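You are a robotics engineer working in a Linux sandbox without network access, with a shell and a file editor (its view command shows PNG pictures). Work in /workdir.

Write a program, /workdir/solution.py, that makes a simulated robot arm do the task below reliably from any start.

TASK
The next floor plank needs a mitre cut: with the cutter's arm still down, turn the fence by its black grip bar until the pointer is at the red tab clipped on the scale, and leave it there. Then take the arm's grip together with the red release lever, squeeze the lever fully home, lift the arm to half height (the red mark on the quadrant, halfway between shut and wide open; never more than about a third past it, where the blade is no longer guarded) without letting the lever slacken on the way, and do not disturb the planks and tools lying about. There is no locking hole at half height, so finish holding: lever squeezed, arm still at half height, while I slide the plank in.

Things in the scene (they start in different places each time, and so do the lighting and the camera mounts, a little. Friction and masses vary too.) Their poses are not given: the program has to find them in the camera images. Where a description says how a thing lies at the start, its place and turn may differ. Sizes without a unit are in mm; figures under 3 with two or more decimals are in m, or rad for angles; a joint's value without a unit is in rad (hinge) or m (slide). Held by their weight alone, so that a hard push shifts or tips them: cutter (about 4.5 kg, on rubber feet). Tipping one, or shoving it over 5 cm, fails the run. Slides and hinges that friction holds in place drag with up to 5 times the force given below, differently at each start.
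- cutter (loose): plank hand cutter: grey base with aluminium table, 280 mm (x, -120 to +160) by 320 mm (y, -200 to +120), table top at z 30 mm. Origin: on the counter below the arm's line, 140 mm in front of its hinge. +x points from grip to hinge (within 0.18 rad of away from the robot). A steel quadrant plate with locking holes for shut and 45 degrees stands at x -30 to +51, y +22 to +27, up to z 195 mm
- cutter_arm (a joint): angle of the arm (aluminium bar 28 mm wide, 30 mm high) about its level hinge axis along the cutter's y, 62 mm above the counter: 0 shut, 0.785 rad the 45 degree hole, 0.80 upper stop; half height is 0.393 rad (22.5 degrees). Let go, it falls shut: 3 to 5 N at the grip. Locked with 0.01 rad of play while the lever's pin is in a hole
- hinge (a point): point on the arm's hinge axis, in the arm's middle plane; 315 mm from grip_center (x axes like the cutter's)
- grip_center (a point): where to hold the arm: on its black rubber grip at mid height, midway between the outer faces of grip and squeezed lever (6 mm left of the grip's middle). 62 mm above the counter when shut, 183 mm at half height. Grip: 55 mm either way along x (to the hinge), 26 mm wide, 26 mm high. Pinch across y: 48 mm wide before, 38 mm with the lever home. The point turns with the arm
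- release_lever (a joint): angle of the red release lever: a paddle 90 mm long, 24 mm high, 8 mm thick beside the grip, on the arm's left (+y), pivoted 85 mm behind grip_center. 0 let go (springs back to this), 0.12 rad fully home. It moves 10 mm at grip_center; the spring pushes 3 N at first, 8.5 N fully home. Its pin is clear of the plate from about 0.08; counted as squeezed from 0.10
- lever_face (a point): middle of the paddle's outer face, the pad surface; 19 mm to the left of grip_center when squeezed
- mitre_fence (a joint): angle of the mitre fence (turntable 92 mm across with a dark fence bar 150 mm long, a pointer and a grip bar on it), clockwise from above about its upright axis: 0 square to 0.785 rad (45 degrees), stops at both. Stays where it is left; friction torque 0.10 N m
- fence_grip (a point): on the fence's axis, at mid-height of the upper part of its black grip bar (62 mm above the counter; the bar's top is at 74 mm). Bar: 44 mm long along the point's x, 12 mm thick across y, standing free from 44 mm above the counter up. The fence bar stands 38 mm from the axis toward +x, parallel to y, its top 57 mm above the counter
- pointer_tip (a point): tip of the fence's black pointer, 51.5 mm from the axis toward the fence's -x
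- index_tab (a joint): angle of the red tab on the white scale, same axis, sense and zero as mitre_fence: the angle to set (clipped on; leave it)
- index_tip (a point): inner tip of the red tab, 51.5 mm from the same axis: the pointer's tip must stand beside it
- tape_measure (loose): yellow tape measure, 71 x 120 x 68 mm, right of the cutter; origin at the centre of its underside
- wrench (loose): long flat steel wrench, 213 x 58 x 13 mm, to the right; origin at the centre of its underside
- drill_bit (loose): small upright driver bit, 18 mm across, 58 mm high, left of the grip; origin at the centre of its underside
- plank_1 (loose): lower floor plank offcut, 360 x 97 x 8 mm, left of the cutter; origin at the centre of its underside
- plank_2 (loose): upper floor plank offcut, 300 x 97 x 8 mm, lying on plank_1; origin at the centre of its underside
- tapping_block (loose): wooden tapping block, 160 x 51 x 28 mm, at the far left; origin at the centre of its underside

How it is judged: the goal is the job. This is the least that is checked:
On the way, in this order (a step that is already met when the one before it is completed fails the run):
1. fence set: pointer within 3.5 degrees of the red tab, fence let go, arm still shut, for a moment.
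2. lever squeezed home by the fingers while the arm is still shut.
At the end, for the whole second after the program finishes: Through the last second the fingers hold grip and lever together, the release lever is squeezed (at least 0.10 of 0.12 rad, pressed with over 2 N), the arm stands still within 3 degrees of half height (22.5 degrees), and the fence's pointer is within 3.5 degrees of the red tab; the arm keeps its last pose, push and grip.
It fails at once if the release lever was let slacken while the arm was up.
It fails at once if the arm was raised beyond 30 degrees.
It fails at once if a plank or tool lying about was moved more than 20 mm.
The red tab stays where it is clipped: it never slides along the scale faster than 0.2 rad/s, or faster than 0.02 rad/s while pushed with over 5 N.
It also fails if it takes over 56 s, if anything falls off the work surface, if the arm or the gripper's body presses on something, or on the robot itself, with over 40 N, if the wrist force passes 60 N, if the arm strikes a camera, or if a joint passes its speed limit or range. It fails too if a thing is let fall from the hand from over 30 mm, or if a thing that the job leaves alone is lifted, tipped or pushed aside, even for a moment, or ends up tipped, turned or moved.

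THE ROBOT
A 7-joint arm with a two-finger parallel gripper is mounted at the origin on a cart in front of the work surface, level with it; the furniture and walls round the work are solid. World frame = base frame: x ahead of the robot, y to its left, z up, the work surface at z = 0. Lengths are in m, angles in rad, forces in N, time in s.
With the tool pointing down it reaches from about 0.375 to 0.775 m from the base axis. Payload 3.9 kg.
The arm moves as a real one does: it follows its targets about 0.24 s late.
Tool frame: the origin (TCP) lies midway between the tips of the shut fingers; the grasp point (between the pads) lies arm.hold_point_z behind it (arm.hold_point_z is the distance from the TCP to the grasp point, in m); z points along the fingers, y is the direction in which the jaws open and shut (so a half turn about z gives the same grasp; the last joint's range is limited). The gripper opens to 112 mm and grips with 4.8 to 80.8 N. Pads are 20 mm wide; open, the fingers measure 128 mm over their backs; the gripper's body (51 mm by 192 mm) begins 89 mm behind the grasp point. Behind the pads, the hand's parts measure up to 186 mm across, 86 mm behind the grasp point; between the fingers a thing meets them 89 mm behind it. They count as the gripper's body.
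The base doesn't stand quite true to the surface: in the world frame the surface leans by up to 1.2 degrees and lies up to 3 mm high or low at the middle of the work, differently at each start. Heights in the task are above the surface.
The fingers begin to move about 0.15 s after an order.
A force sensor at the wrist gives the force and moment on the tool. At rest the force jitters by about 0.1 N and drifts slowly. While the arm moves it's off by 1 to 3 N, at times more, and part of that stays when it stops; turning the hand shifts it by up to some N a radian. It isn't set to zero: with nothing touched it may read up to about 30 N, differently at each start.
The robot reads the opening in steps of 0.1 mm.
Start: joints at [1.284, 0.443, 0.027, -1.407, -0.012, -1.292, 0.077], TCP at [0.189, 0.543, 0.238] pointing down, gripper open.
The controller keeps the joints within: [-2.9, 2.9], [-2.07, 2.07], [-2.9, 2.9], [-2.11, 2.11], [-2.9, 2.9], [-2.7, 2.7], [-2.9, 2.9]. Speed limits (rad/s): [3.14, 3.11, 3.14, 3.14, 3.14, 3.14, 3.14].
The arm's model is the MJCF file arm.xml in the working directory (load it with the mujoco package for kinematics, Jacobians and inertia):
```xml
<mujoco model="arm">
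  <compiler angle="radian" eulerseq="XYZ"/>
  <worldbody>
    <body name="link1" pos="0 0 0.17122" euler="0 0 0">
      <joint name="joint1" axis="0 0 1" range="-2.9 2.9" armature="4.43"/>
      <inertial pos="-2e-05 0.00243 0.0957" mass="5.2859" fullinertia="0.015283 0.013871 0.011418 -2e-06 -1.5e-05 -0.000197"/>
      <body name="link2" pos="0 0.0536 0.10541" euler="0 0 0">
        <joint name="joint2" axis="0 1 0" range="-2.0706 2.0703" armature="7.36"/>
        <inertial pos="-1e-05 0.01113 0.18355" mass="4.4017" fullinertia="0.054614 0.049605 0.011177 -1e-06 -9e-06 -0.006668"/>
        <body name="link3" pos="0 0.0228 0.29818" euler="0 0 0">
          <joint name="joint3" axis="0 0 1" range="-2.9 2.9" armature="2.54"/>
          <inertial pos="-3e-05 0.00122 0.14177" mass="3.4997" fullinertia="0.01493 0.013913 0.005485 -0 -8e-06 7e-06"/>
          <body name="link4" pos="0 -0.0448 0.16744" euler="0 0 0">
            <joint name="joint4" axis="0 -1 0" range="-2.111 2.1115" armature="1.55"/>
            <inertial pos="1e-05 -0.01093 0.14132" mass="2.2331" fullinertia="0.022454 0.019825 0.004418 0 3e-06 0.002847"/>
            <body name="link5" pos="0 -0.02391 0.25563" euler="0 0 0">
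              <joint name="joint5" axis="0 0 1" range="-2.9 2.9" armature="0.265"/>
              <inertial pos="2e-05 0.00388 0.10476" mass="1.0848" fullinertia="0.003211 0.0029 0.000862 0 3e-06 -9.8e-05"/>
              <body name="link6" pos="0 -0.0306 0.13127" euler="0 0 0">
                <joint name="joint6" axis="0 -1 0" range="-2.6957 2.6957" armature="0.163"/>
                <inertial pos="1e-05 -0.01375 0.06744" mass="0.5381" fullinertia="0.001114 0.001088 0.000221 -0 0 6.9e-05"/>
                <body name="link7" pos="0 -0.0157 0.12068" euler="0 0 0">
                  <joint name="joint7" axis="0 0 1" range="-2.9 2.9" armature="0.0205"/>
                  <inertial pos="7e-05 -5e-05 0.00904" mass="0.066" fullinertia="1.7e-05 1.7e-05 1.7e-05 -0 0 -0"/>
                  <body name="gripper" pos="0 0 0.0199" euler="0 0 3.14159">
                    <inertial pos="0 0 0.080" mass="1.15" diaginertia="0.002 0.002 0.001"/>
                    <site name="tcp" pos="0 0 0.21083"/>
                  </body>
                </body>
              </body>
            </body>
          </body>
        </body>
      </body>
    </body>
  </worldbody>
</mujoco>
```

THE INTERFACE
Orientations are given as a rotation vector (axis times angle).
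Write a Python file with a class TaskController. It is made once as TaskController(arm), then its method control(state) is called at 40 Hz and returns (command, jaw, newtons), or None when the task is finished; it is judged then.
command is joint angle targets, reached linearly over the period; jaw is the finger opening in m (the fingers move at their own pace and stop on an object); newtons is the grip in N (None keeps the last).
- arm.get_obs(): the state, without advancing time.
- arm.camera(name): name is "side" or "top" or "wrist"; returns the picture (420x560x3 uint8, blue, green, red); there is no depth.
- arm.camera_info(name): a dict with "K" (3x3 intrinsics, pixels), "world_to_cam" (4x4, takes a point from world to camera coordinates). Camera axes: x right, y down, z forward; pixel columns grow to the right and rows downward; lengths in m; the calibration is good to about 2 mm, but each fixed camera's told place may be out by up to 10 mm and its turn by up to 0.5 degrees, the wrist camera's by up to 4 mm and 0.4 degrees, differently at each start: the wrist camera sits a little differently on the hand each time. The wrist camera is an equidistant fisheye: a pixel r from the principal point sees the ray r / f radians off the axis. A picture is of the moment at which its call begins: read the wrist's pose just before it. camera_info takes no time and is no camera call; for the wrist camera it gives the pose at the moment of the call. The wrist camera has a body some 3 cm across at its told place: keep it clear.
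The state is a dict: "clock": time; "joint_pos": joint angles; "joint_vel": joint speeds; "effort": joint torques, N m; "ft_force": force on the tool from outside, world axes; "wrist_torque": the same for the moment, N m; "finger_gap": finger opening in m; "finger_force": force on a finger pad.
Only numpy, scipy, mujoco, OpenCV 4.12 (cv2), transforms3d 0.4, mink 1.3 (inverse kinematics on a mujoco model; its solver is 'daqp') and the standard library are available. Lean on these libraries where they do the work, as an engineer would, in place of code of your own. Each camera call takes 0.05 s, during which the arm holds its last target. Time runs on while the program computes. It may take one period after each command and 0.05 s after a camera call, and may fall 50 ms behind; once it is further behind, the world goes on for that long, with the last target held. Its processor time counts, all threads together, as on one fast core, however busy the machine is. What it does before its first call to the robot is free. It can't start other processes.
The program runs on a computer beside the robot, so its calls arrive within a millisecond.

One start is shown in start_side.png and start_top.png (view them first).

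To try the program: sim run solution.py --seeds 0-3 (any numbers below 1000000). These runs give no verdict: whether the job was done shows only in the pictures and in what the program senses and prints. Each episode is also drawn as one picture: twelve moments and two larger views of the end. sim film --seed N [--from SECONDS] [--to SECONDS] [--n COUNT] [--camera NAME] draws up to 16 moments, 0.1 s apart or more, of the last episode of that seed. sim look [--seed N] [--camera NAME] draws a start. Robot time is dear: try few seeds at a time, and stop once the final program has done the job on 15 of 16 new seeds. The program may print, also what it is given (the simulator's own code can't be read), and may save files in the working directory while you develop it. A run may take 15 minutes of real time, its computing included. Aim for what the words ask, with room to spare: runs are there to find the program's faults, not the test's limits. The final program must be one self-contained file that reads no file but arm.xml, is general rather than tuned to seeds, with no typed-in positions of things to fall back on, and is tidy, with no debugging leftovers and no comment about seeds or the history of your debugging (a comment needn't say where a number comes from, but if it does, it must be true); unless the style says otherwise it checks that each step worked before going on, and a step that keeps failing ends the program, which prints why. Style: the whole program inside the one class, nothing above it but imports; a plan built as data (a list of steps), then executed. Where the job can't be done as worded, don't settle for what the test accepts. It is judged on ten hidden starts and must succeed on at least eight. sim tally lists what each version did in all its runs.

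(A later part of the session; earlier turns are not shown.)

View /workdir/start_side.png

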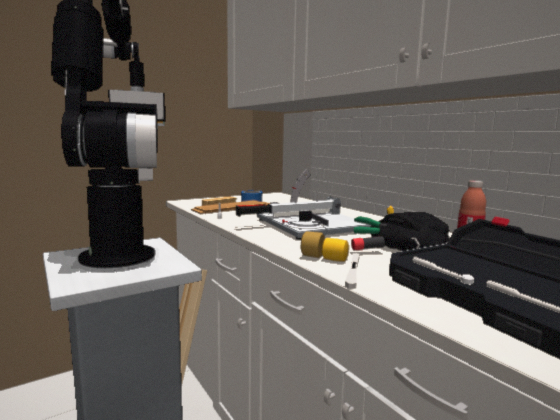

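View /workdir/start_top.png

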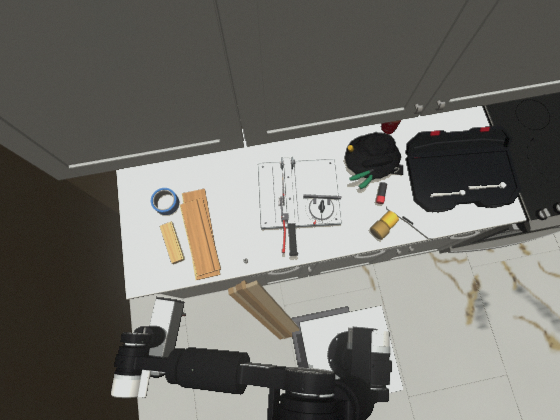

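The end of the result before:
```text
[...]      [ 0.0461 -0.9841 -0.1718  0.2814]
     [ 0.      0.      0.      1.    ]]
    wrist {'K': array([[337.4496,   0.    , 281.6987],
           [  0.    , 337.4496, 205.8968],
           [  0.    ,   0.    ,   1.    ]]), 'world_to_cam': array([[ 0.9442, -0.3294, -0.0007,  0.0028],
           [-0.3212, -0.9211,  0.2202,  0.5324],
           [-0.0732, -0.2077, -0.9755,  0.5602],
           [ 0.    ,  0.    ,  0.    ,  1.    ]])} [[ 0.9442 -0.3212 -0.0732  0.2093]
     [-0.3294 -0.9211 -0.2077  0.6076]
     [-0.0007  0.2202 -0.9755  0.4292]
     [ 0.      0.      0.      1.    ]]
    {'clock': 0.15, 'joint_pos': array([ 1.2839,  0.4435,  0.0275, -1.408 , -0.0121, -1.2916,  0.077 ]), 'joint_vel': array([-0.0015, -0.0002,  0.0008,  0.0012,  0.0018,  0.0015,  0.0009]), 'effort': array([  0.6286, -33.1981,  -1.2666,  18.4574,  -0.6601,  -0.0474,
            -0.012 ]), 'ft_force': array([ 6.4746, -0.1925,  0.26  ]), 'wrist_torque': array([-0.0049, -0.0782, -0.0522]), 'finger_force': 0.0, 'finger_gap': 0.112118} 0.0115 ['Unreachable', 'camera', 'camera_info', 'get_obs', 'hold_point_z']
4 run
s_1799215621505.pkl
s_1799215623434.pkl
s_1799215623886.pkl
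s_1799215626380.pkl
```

```bash
cd /workdir; cat > dev/a0.py <<'E'
import numpy as np, pickle, glob, cv2, mujoco
np.set_printoptions(precision=4,suppress=True)
m=mujoco.MjModel.from_xml_path('arm.xml');d=mujoco.MjData(m)
ims=[]
for f in sorted(glob.glob('data/s_*.pkl')):
    D=pickle.load(open(f,'rb'))
    d.qpos[:]=D['obs']['joint_pos'];mujoco.mj_forward(m,d)
    T=np.eye(4);T[:3,:3]=d.site_xmat[0].reshape(3,3);T[:3,3]=d.site_xpos[0]
    print(T); print(np.linalg.inv(T)@np.linalg.inv(D['wrist'][1]['world_to_cam']))
    im,inf=D['top']
    # ortho map at z=.06
    xs=np.arange(1.0,0.2,-.001);ys=np.arange(.5,-.4,-.001)
    X,Y=np.meshgrid(xs,ys,indexing='ij');P=np.stack([X,Y,X*0+.06,X*0+1],-1)@inf['world_to_cam'].T
    uv=(P[...,:3]/P[...,2:3])@inf['K'].T
    o=cv2.remap(im,uv[...,0].astype('f4'),uv[...,1].astype('f4'),cv2.INTER_CUBIC)
    for i in range(0,900,100):
        cv2.putText(o,'%.1f'%(.5-i/1000),(i,790),0,.5,(0,255,0));cv2.putText(o,'%.1f'%(1-i/1000),(0,i),0,.5,(0,255,0))
        for j in range(0,900,100): cv2.circle(o,(i,j),2,(0,255,0),-1)
    ims.append(o)
cv2.imwrite('pics/z.png',np.vstack([np.hstack(ims[:2]),np.hstack(ims[2:])]))
print(d.xpos)
E
python dev/a0.py
```

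View /workdir/pics/z.png

```text
[[ 0.3294  0.9442 -0.0005  0.1893]
 [ 0.9442 -0.3294 -0.0013  0.5426]
 [-0.0014 -0.0001 -1.      0.2378]
 [ 0.      0.      0.      1.    ]]
[[ 0.     -0.9758 -0.2188  0.0678]
 [ 1.      0.0002 -0.0006 -0.0025]
 [ 0.0007 -0.2188  0.9758 -0.1915]
 [ 0.      0.      0.      1.    ]]
[[ 0.3295  0.9442 -0.0005  0.1893]
 [ 0.9442 -0.3295 -0.0013  0.5426]
 [-0.0014 -0.     -1.      0.2378]
 [ 0.      0.      0.      1.    ]]
[[ 0.     -0.9758 -0.2188  0.0678]
 [ 1.      0.0002 -0.0006 -0.0025]
 [ 0.0007 -0.2188  0.9758 -0.1915]
 [ 0.      0.      0.      1.    ]]
[[ 0.3294  0.9442 -0.0005  0.1893]
 [ 0.9442 -0.3294 -0.0013  0.5426]
 [-0.0014 -0.0001 -1.      0.2378]
 [ 0.      0.      0.      1.    ]]
[[ 0.     -0.9758 -0.2188  0.0678]
 [ 1.      0.0002 -0.0006 -0.0025]
 [ 0.0007 -0.2188  0.9758 -0.1915]
 [ 0.      0.      0.      1.    ]]
[[ 0.3294  0.9442 -0.0005  0.1893]
 [ 0.9442 -0.3294 -0.0013  0.5426]
 [-0.0014 -0.0001 -1.      0.2378]
 [ 0.      0.      0.      1.    ]]
[[ 0.     -0.9758 -0.2188  0.0678]
 [ 1.      0.0002 -0.0006 -0.0025]
 [ 0.0007 -0.2188  0.9758 -0.1915]
 [ 0.      0.      0.      1.    ]]
[[ 0.      0.      0.    ]
 [ 0.      0.      0.1712]
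 [-0.0514  0.0152  0.2766]
 [-0.0371  0.1443  0.546 ]
 [ 0.0265  0.2017  0.6967]
 [ 0.1125  0.4329  0.6256]
 [ 0.1743  0.547   0.5892]
 [ 0.1894  0.5429  0.4686]
 [ 0.1894  0.5428  0.4487]]
```

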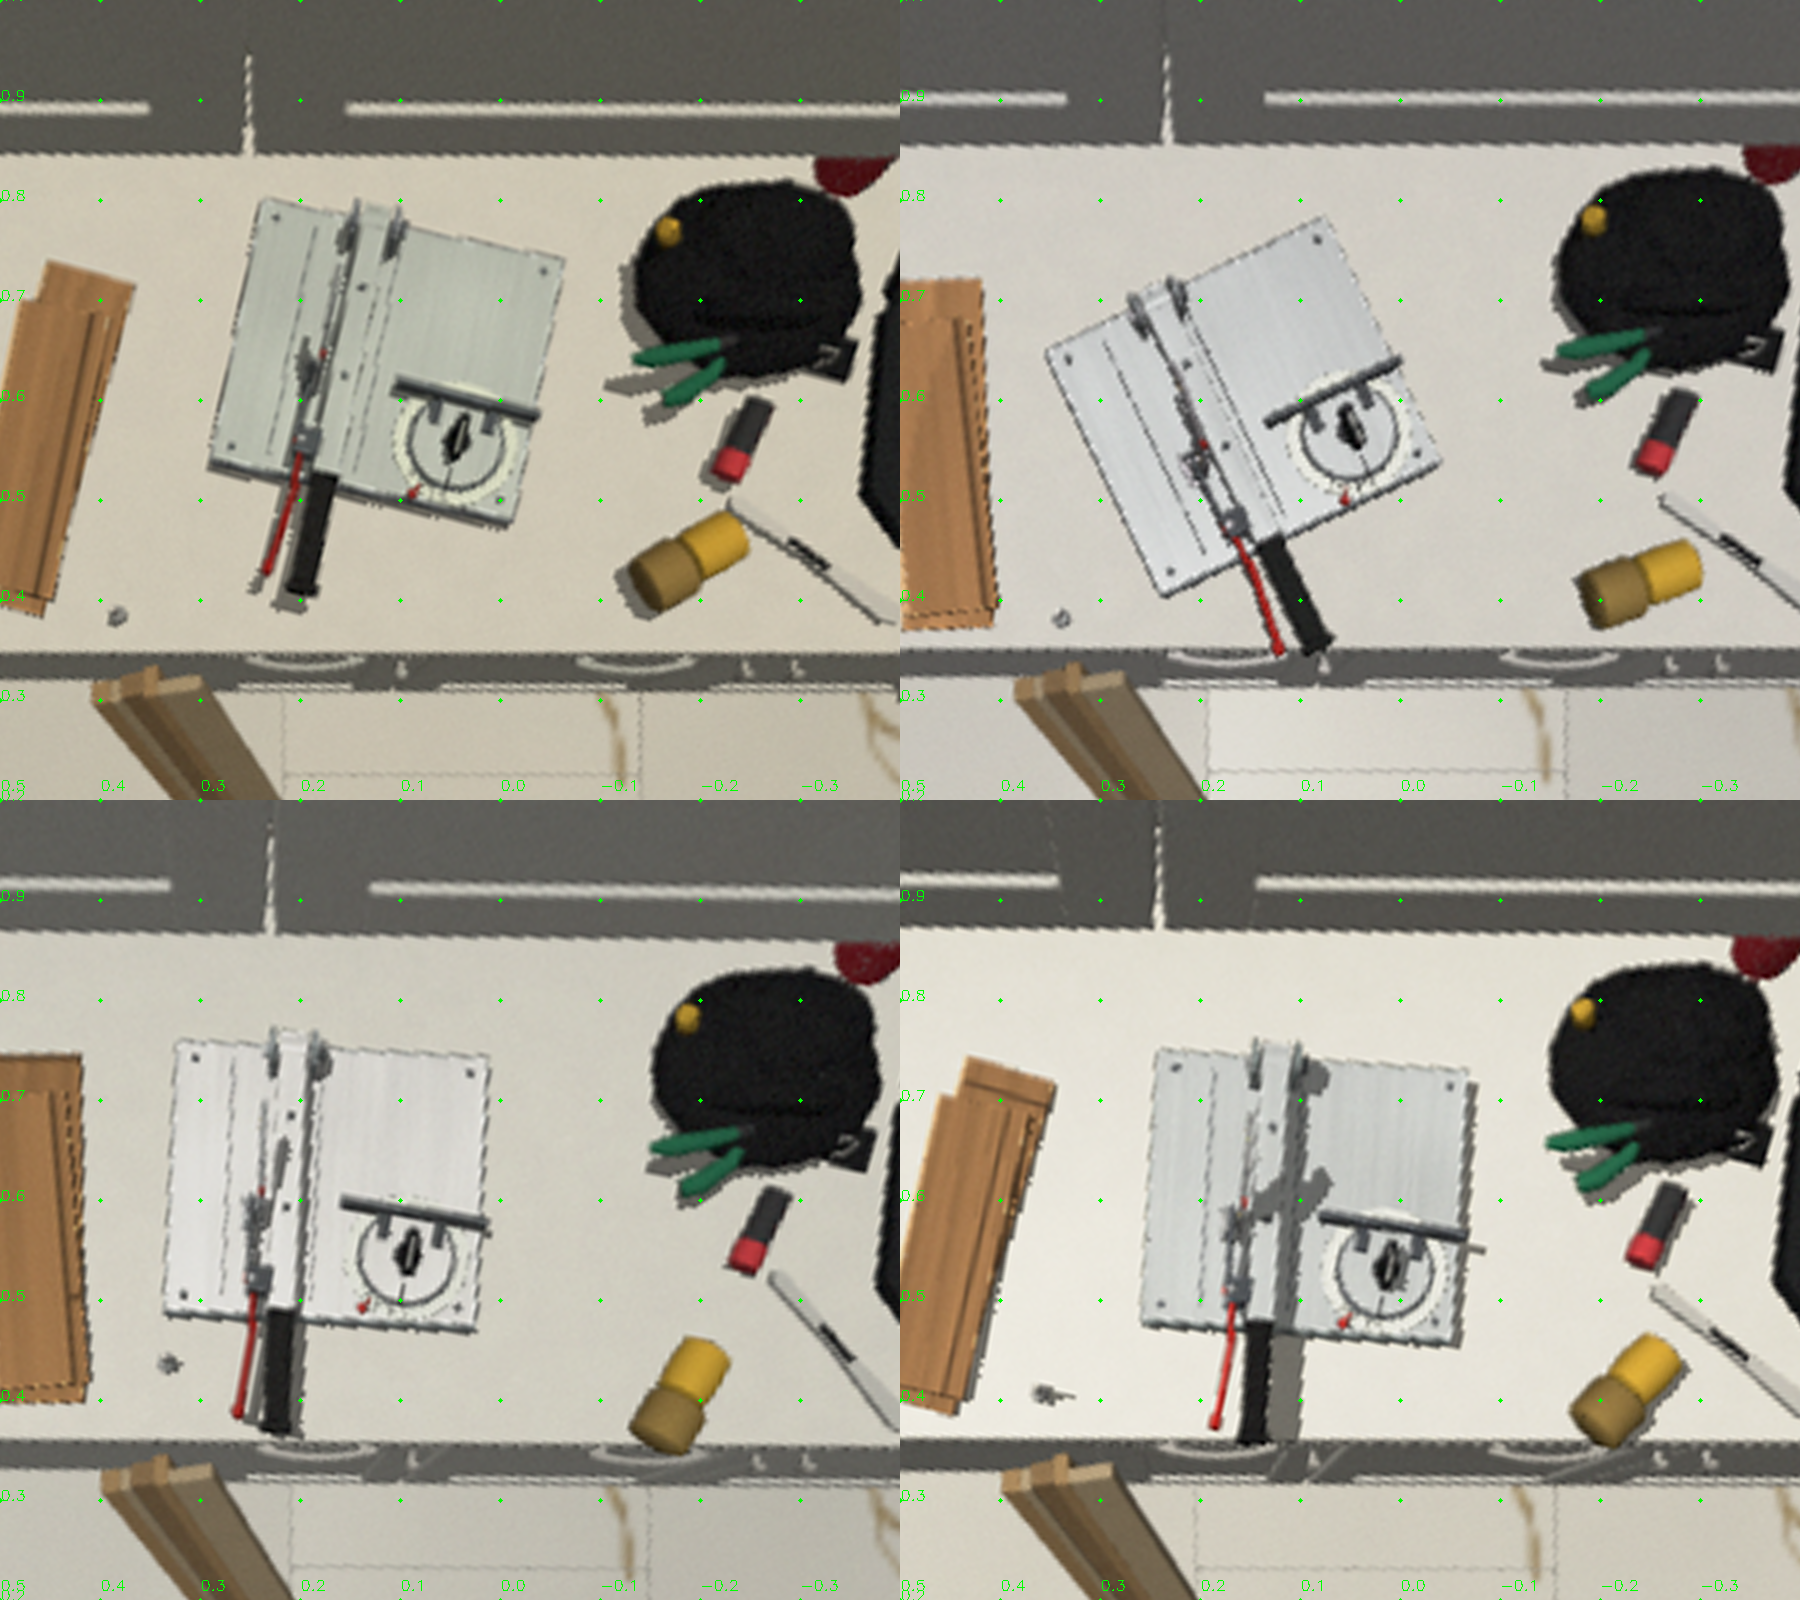

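```bash
cd /workdir; cat > dev/a1.py <<'E'
import numpy as np, pickle, glob, cv2
np.set_printoptions(precision=4,suppress=True)
for f in sorted(glob.glob('data/s_*.pkl')):
    D=pickle.load(open(f,'rb'))
    im,inf=D['top'];T=np.linalg.inv(inf['world_to_cam']);g=cv2.cvtColor(im,6).astype(float)
    rs=[]
    for u in (160,200,280,320,350):
        col=g[:,u]; v=[v for v in range(90,190) if col[v:v+6].min()>160][0]
        rs.append(T[:3,:3]@np.linalg.solve(inf['K'],[u,v-.5,1]))
    n=np.linalg.svd(np.array(rs))[2][-1]; c=T[:3,3]
    im,inf=D['side'];T=np.linalg.inv(inf['world_to_cam']);g=cv2.GaussianBlur(cv2.cvtColor(im,6).astype(float),(0,0),1)
    for u in (270,330,400,500):
        col=g[60:135,u]; v=60+np.argmin(np.diff(col))+.5
        r=T[:3,:3]@np.linalg.solve(inf['K'],[u,v,1]); t=n@(c-T[:3,3])/(n@r); print(u,v,T[:3,3]+t*r)
cv2.imwrite('pics/z.png',cv2.resize(im,None,fx=2,fy=2))
E
python dev/a1.py
```

View /workdir/pics/z.png

```text
270 100.5 [0.6833 0.3504 0.4292]
330 92.5 [ 0.6833 -0.0071  0.4289]
400 82.5 [ 0.6827 -0.2803  0.4303]
500 68.5 [ 0.6823 -0.5306  0.431 ]
270 112.5 [0.6905 0.434  0.4024]
330 98.5 [0.6776 0.037  0.4322]
400 104.5 [ 0.6943 -0.2416  0.3992]
500 98.5 [ 0.6959 -0.5103  0.3976]
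270 117.5 [0.7079 0.399  0.4049]
330 110.5 [0.7069 0.0218 0.3968]
400 102.5 [ 0.7064 -0.2659  0.3902]
500 90.5 [ 0.7053 -0.5306  0.3853]
270 110.5 [0.6853 0.3792 0.4525]
330 101.5 [0.6843 0.0053 0.4439]
400 90.5 [ 0.683  -0.2767  0.4386]
500 74.5 [ 0.6816 -0.5325  0.4343]
```

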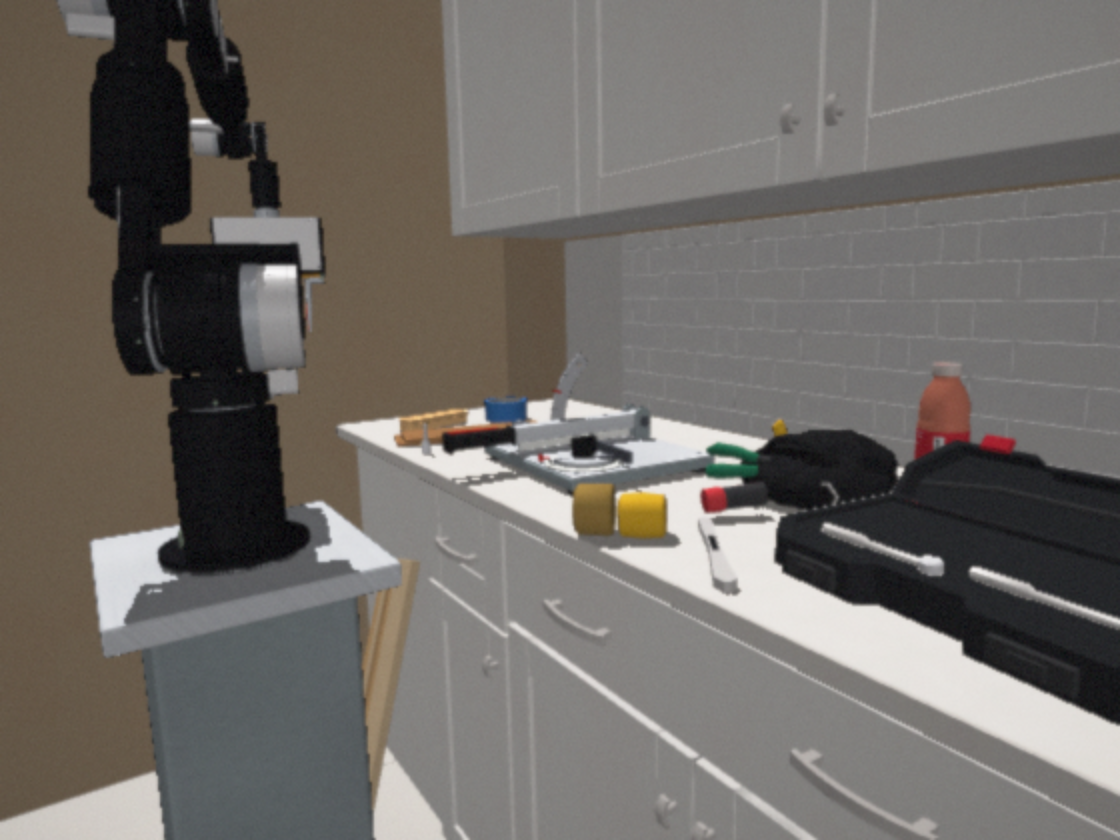

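```bash
cd /workdir; cat > dev/base.py <<'E'
import numpy as np, pickle, time, cv2, mujoco, mink
from scipy.spatial.transform import Rotation as Rot
class TaskController:
    DT=0.025
    def __init__(s, arm):
        s.arm=arm
        s.model=mujoco.MjModel.from_xml_path('arm.xml')
        s.cfg=mink.Configuration(s.model); s.data=mujoco.MjData(s.model)
        s.task=mink.FrameTask('tcp','site',1.0,0.3,lm_damping=1e-3)
        s.post=mink.PostureTask(s.model,cost=[0,0,2e-2,0,0,0,0]); s.post.set_target(np.zeros(7))
        s.lim=[mink.ConfigurationLimit(s.model,min_distance_from_limits=0.02)]
        s.st=arm.get_obs(); s.q=np.array(s.st['joint_pos']); s.jaw=0.112; s.N=20
        s.log=[]; s.views=[]
        s.gen=s.run()
    def control(s,st):
        s.st=st
        try: next(s.gen)
        except StopIteration:
            pickle.dump(dict(log=s.log,views=s.views,top=s.top,C=s.C),open('/workdir/data/v_%d.pkl'%(time.time()*1000),'wb')); return None
        s.log.append((dict(st),s.q.copy()))
        return s.q,s.jaw,s.N
    def pose(s,p,R):
        T=np.eye(4);T[:3,:3]=R;T[:3,3]=p;return T
    def fk(s,q):
        s.data.qpos[:]=q;mujoco.mj_kinematics(s.model,s.data);return s.pose(s.data.site_xpos[0],s.data.site_xmat[0].reshape(3,3))
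    def ik(s,T,q,n=60):
        s.cfg.update(q);s.task.set_target(mink.SE3.from_matrix(T))
        for _ in range(n):
            v=mink.solve_ik(s.cfg,[s.task,s.post],1.,'daqp',damping=1e-6,limits=s.lim)
            s.cfg.integrate_inplace(v/max(1,abs(v).max()/.3),1.)
            if abs(v).max()<1e-5:break
        return s.cfg.q
    def hand(s,p,yaw,pitch=0):
        return s.pose(p,Rot.from_euler('ZYX',[yaw,pitch,np.pi]).as_matrix())
    def coarse(s):
        im,inf=s.top=s.arm.camera('top'),s.arm.camera_info('top')
        px=.003
        X,Y=np.meshgrid(np.arange(.15,.95,px),np.arange(-.45,.65,px))
        P=np.stack([X,Y,X*0+.07,X*0+1],-1)@inf['world_to_cam'].T
        uv=((P[...,:3]/P[...,2:3])@inf['K'].T).astype('f4')
        o=cv2.remap(im,uv[...,0],uv[...,1],cv2.INTER_LINEAR).astype('f4')
        dark=np.clip((110-o.max(2))/50,0,1); red=np.clip((o[...,2]-o[...,:2].max(2))/(o[...,2]+20)*4-1.2,0,1)
        a,b=np.meshgrid(*[np.arange(-30,31)*px]*2);best=(-1e9,)
        for yaw in np.arange(-.8,.8,.03):
            x=a*np.cos(yaw)+b*np.sin(yaw);y=-a*np.sin(yaw)+b*np.cos(yaw)
            box=lambda x0,x1,y0,y1:((m:=(x>x0)&(x<x1)&(y>y0)&(y<y1))/m.sum()).astype('f4')
            kd=box(-.055,.055,-.019,.007)-.5*box(-.055,.055,-.04,-.022)-.5*box(.06,.08,-.019,.007)
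            kr=box(-.045,.07,.019,.029)
            sc=cv2.filter2D(dark,-1,kd)+cv2.filter2D(red,-1,kr)
            _,v,_,(i,j)=cv2.minMaxLoc(sc)
            if v>best[0]:best=(v,X[j,i],Y[j,i],yaw)
        print(best)
        _,x,y,yaw=best
        C=s.pose([x,y,0],Rot.from_euler('z',yaw).as_matrix())@s.pose([.175,-.006,0],np.eye(3))
        return C
    def move(s,T,dur):
        q0=s.q.copy();q1=s.ik(T,q0);n=int(dur/s.DT)
        print(np.round(q1,2),np.round(s.fk(q1)[:3,3]-T[:3,3],4),s.data.xpos[6].round(3))
        for i in range(1,n+1):
            u=i/n;s.q=q0+(q1-q0)*u**3*(10-15*u+6*u*u);yield
    def wait(s,t):
        for _ in range(int(t/s.DT)):yield
    def snap(s):
        o=s.arm.get_obs();inf=s.arm.camera_info('wrist');im=s.arm.camera('wrist')
        s.views.append((im,inf,o,s.fk(o['joint_pos'])))
    def run(s):
        C=s.C=s.coarse()
        yield
        for (x,y,z,yaw,dur) in [(-.15,0,.22,0,2.5),(-.175,0,.13,0,1.2),(-.10,-.125,.13,0,1.5),(-.07,-.14,.13,.9,1.5),(-.11,-.11,.13,-.9,2.)]:
            yield from s.move(C@s.hand([x,y,z],yaw),dur)
            yield from s.wait(.7)
            s.snap()
E
sim run dev/base.py --seeds 0-1
```

```text
seed 0: ran (13.98 s, 0.31 s of it while the program computed)
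  peaks (forces smoothed over 0.04 s; joint_speed as a share of its limit): {'wrist_N': 0.67, 'joint_speed': 0.54}
  printed:
    (1.3289562463760376, np.float64(0.4320000000000003), np.float64(0.2280000000000006), np.float64(-0.0799999999999994))
    [ 0.53  0.32 -0.   -1.64  0.   -1.18  0.61] [0. 0. 0.] [0.449 0.234 0.571]
    [ 0.55  0.38  0.   -1.82 -0.   -0.94  0.63] [-0. -0.  0.] [0.423 0.235 0.481]
    [ 0.26  0.41  0.   -1.77 -0.   -0.96  0.34] [-0. -0.  0.] [0.492 0.107 0.481]
    [ 0.21  0.46  0.   -1.7  -0.   -0.99 -0.61] [-0. -0. -0.] [0.522 0.089 0.481]
    [ 0.29  0.4  -0.   -1.79  0.   -0.95  1.27] [0. 0. 0.] [0.483 0.122 0.481]
seed 1: ran (13.92 s, 0.25 s of it while the program computed)
  peaks (forces smoothed over 0.04 s; joint_speed as a share of its limit): {'wrist_N': 0.71, 'joint_speed': 0.54}
  printed:
    (1.5038576126098633, np.float64(0.4680000000000003), np.float64(0.19500000000000056), np.float64(-0.25999999999999956))
    [ 0.43  0.36 -0.   -1.59  0.   -1.2   0.69] [0. 0. 0.] [0.484 0.197 0.571]
    [ 0.46  0.41  0.   -1.77 -0.   -0.96  0.72] [-0. -0. -0.] [0.459 0.203 0.481]
    [ 0.17  0.42  0.   -1.76 -0.   -0.96  0.43] [-0. -0.  0.] [0.504 0.065 0.481]
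    [ 0.12  0.46  0.   -1.69 -0.   -0.99 -0.52] [-0. -0. -0.] [0.53  0.042 0.481]
    [ 0.21  0.41 -0.   -1.77  0.   -0.96  1.37] [0. 0. 0.] [0.498 0.082 0.481]
seed 0 drawn, picture: /workdir/pics/film_6_0.png
seed 1 drawn, picture: /workdir/pics/film_6_1.png
2 run
```

```bash
cd /workdir; cat > dev/a2.py <<'E'
import numpy as np, pickle, glob, cv2
np.set_printoptions(precision=4,suppress=True)
for k,f in enumerate(sorted(glob.glob('data/v_*.pkl'))):
    D=pickle.load(open(f,'rb'))
    ims=[v[0] for v in D['views']]+[D['top'][0]]
    cv2.imwrite('pics/z%d.png'%k,np.vstack([np.hstack(ims[:3]),np.hstack(ims[3:])]))
    cv2.imwrite('pics/y%d.png'%k,np.vstack([cv2.resize(ims[i][:310],None,fx=2.6,fy=2.6,interpolation=cv2.INTER_CUBIC) for i in (1,2)]))
    for v in D['views']:
        t=v[2]['clock']; q=[l[1] for l in D['log'] if l[0]['clock']<t][-1]
        print(t,v[2]['joint_pos']-q,v[2]['ft_force'],v[2]['wrist_torque'])
E
python dev/a2.py
```

View /workdir/pics/z0.png

View /workdir/pics/y1.png

```text
3.5583 [ 0.0002  0.      0.      0.     -0.     -0.     -0.    ] [  8.711   11.818  -23.0759] [ 0.1882 -0.2216 -0.0454]
5.4583 [-0.     -0.0001 -0.0002  0.0001 -0.     -0.0001 -0.    ] [  8.6186  11.562  -23.0175] [ 0.1968 -0.2269 -0.0193]
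7.6833 [ 0.0003 -0.     -0.0002 -0.     -0.      0.      0.    ] [  8.6846  11.867  -23.0375] [ 0.2055 -0.2358 -0.0426]
9.9083 [ 0.     -0.     -0.0002 -0.     -0.      0.      0.0002] [  7.6776  13.3431 -23.1458] [ 0.2567 -0.394  -0.1562]
12.6333 [-0.      0.0002 -0.0002  0.0003 -0.     -0.0004 -0.0003] [  8.0113  10.2585 -22.7569] [ 0.2576 -0.0603  0.0611]
3.5 [ 0.0002  0.      0.0001  0.     -0.     -0.     -0.    ] [  0.1661 -12.3813  -6.0158] [-0.0065  0.0924 -0.1894]
5.4 [-0.     -0.0001 -0.0002  0.0001 -0.     -0.0001 -0.    ] [  0.1731 -12.8196  -5.8329] [-0.0143  0.1017 -0.1666]
7.625 [ 0.0003 -0.     -0.0002 -0.     -0.      0.0001  0.    ] [  0.1438 -12.4417  -6.0215] [-0.0148  0.0778 -0.1759]
9.85 [ 0.     -0.     -0.0002 -0.     -0.      0.      0.0002] [  1.145  -13.0426  -5.7809] [-0.0906  0.0781 -0.2169]
12.575 [-0.      0.0001 -0.0002  0.0003 -0.     -0.0004 -0.0003] [ -0.1072 -11.4618  -5.6207] [ 0.0512  0.0132 -0.0308]
```

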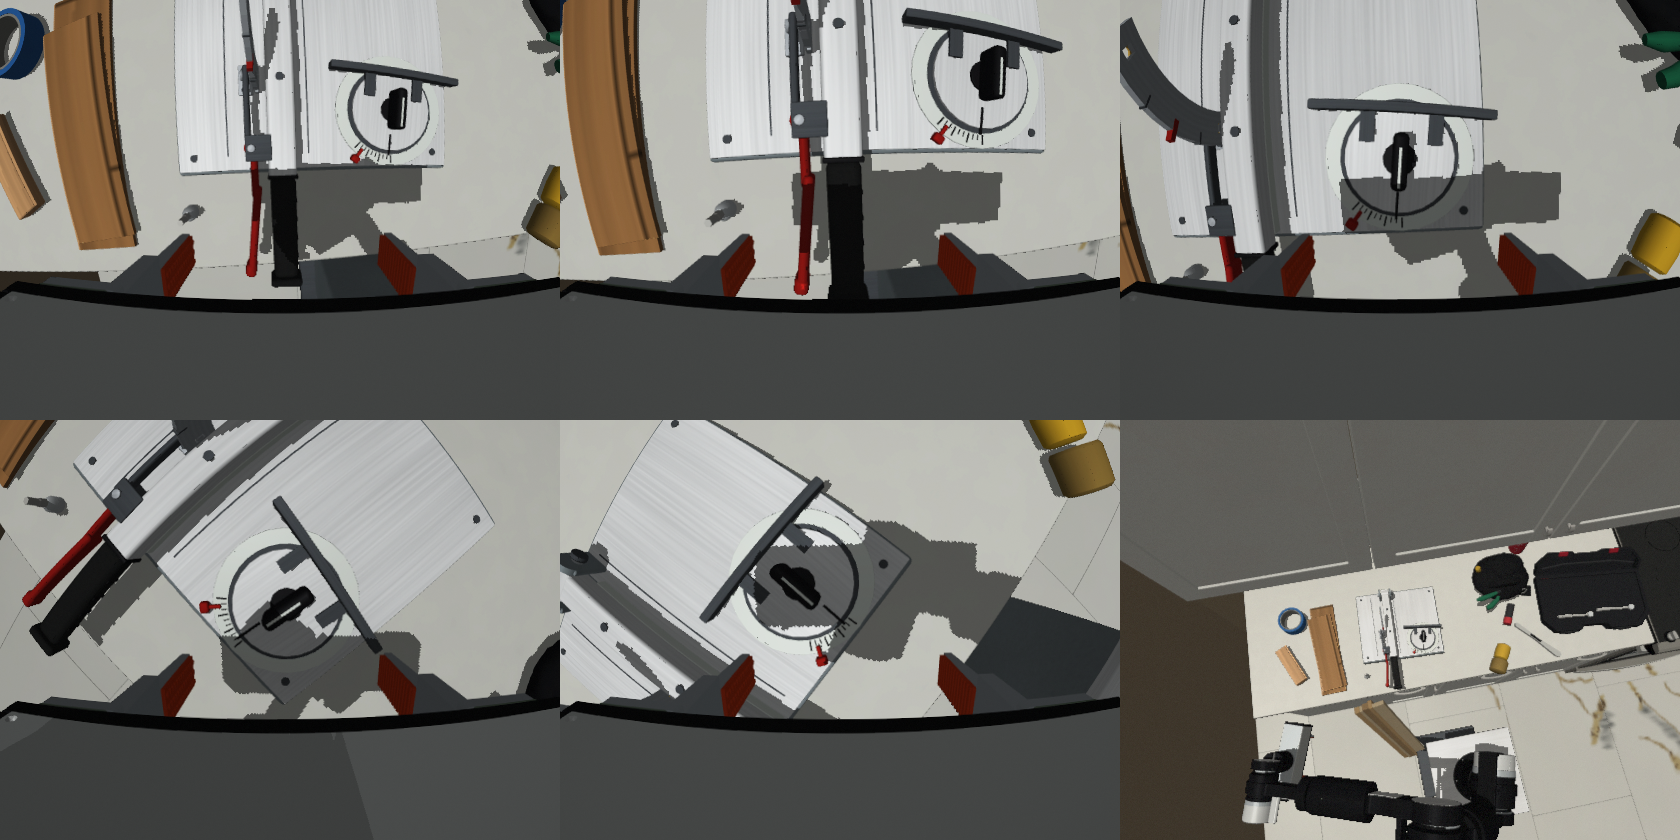

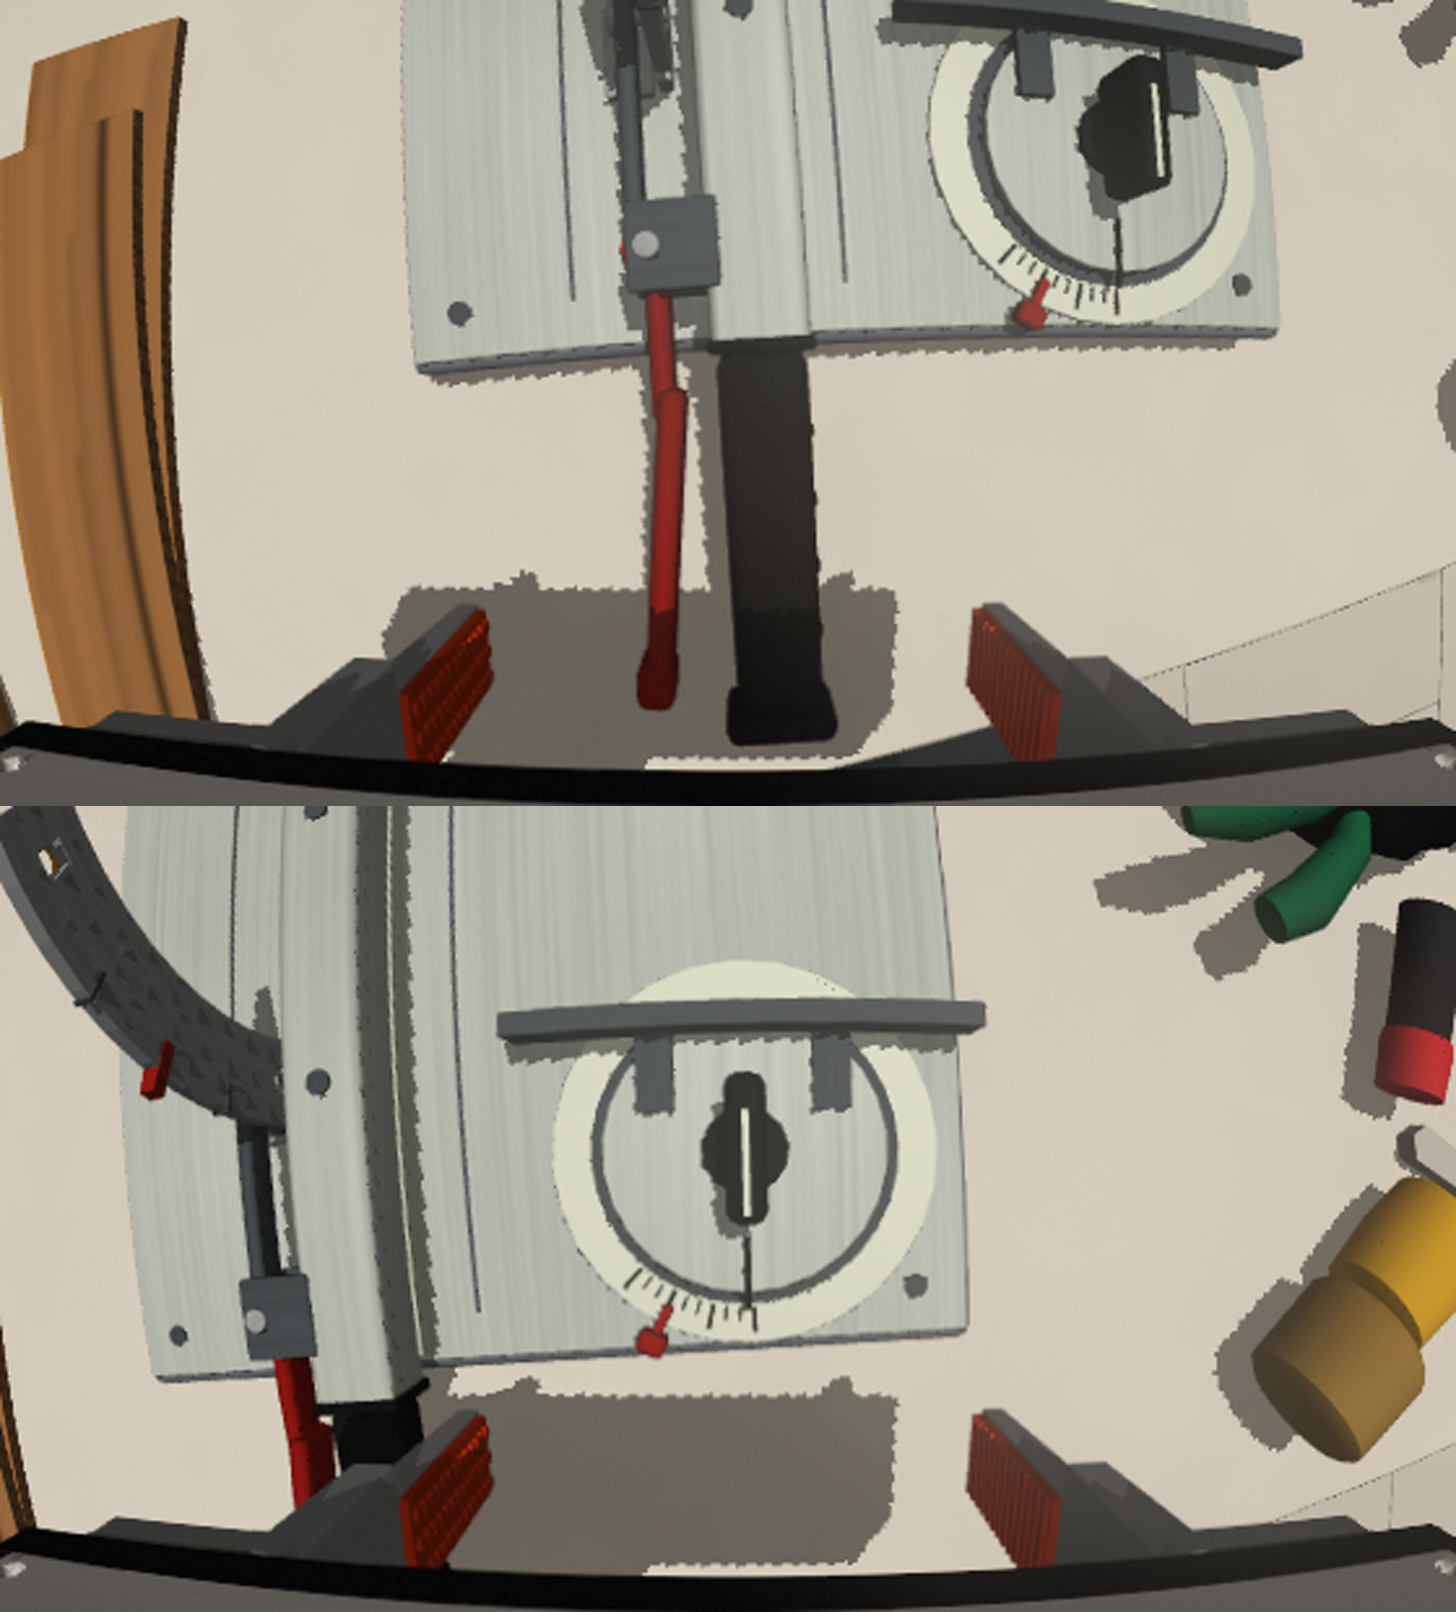

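```bash
cd /workdir; cat > dev/u.py <<'E'
import numpy as np, pickle, glob, cv2
from scipy.spatial.transform import Rotation as Rot
np.set_printoptions(precision=4,suppress=True,linewidth=150)
def se3(v):
    T=np.eye(4);T[:3,:3]=Rot.from_rotvec(v[3:]).as_matrix();T[:3,3]=v[:3];return T
def proj(K,M,P):
    c=P@M[:3,:3].T+M[:3,3];r=np.hypot(c[...,0],c[...,1])+1e-12
    return c[...,:2]*(np.arctan2(r,c[...,2])/r)[...,None]*K[0,0]+K[:2,2]
def ortho(im,K,M,x0,x1,y0,y1,z,px):
    X,Y=np.meshgrid(np.arange(x1,x0,-px),np.arange(y1,y0,-px),indexing='ij')
    uv=proj(K,M,np.stack([X,Y,X*0+z],-1)).astype('f4')
    return cv2.remap(im,uv[...,0],uv[...,1],cv2.INTER_CUBIC)
E
cat > dev/a3.py <<'E'
from u import *
D=pickle.load(open(sorted(glob.glob('data/v_*.pkl'))[1],'rb'))
o=[]
for im,inf,ob,T in D['views']:
    a=ortho(im,inf['K'],inf['world_to_cam']@D['C'],-.26,.2,-.24,.16,.03,.0008)
    o.append(a)
o.append(a*0)
cv2.imwrite('pics/z.png',np.vstack([np.hstack(o[:3]),np.hstack(o[3:])]))
E
python dev/a3.py
```

View /workdir/pics/z.png

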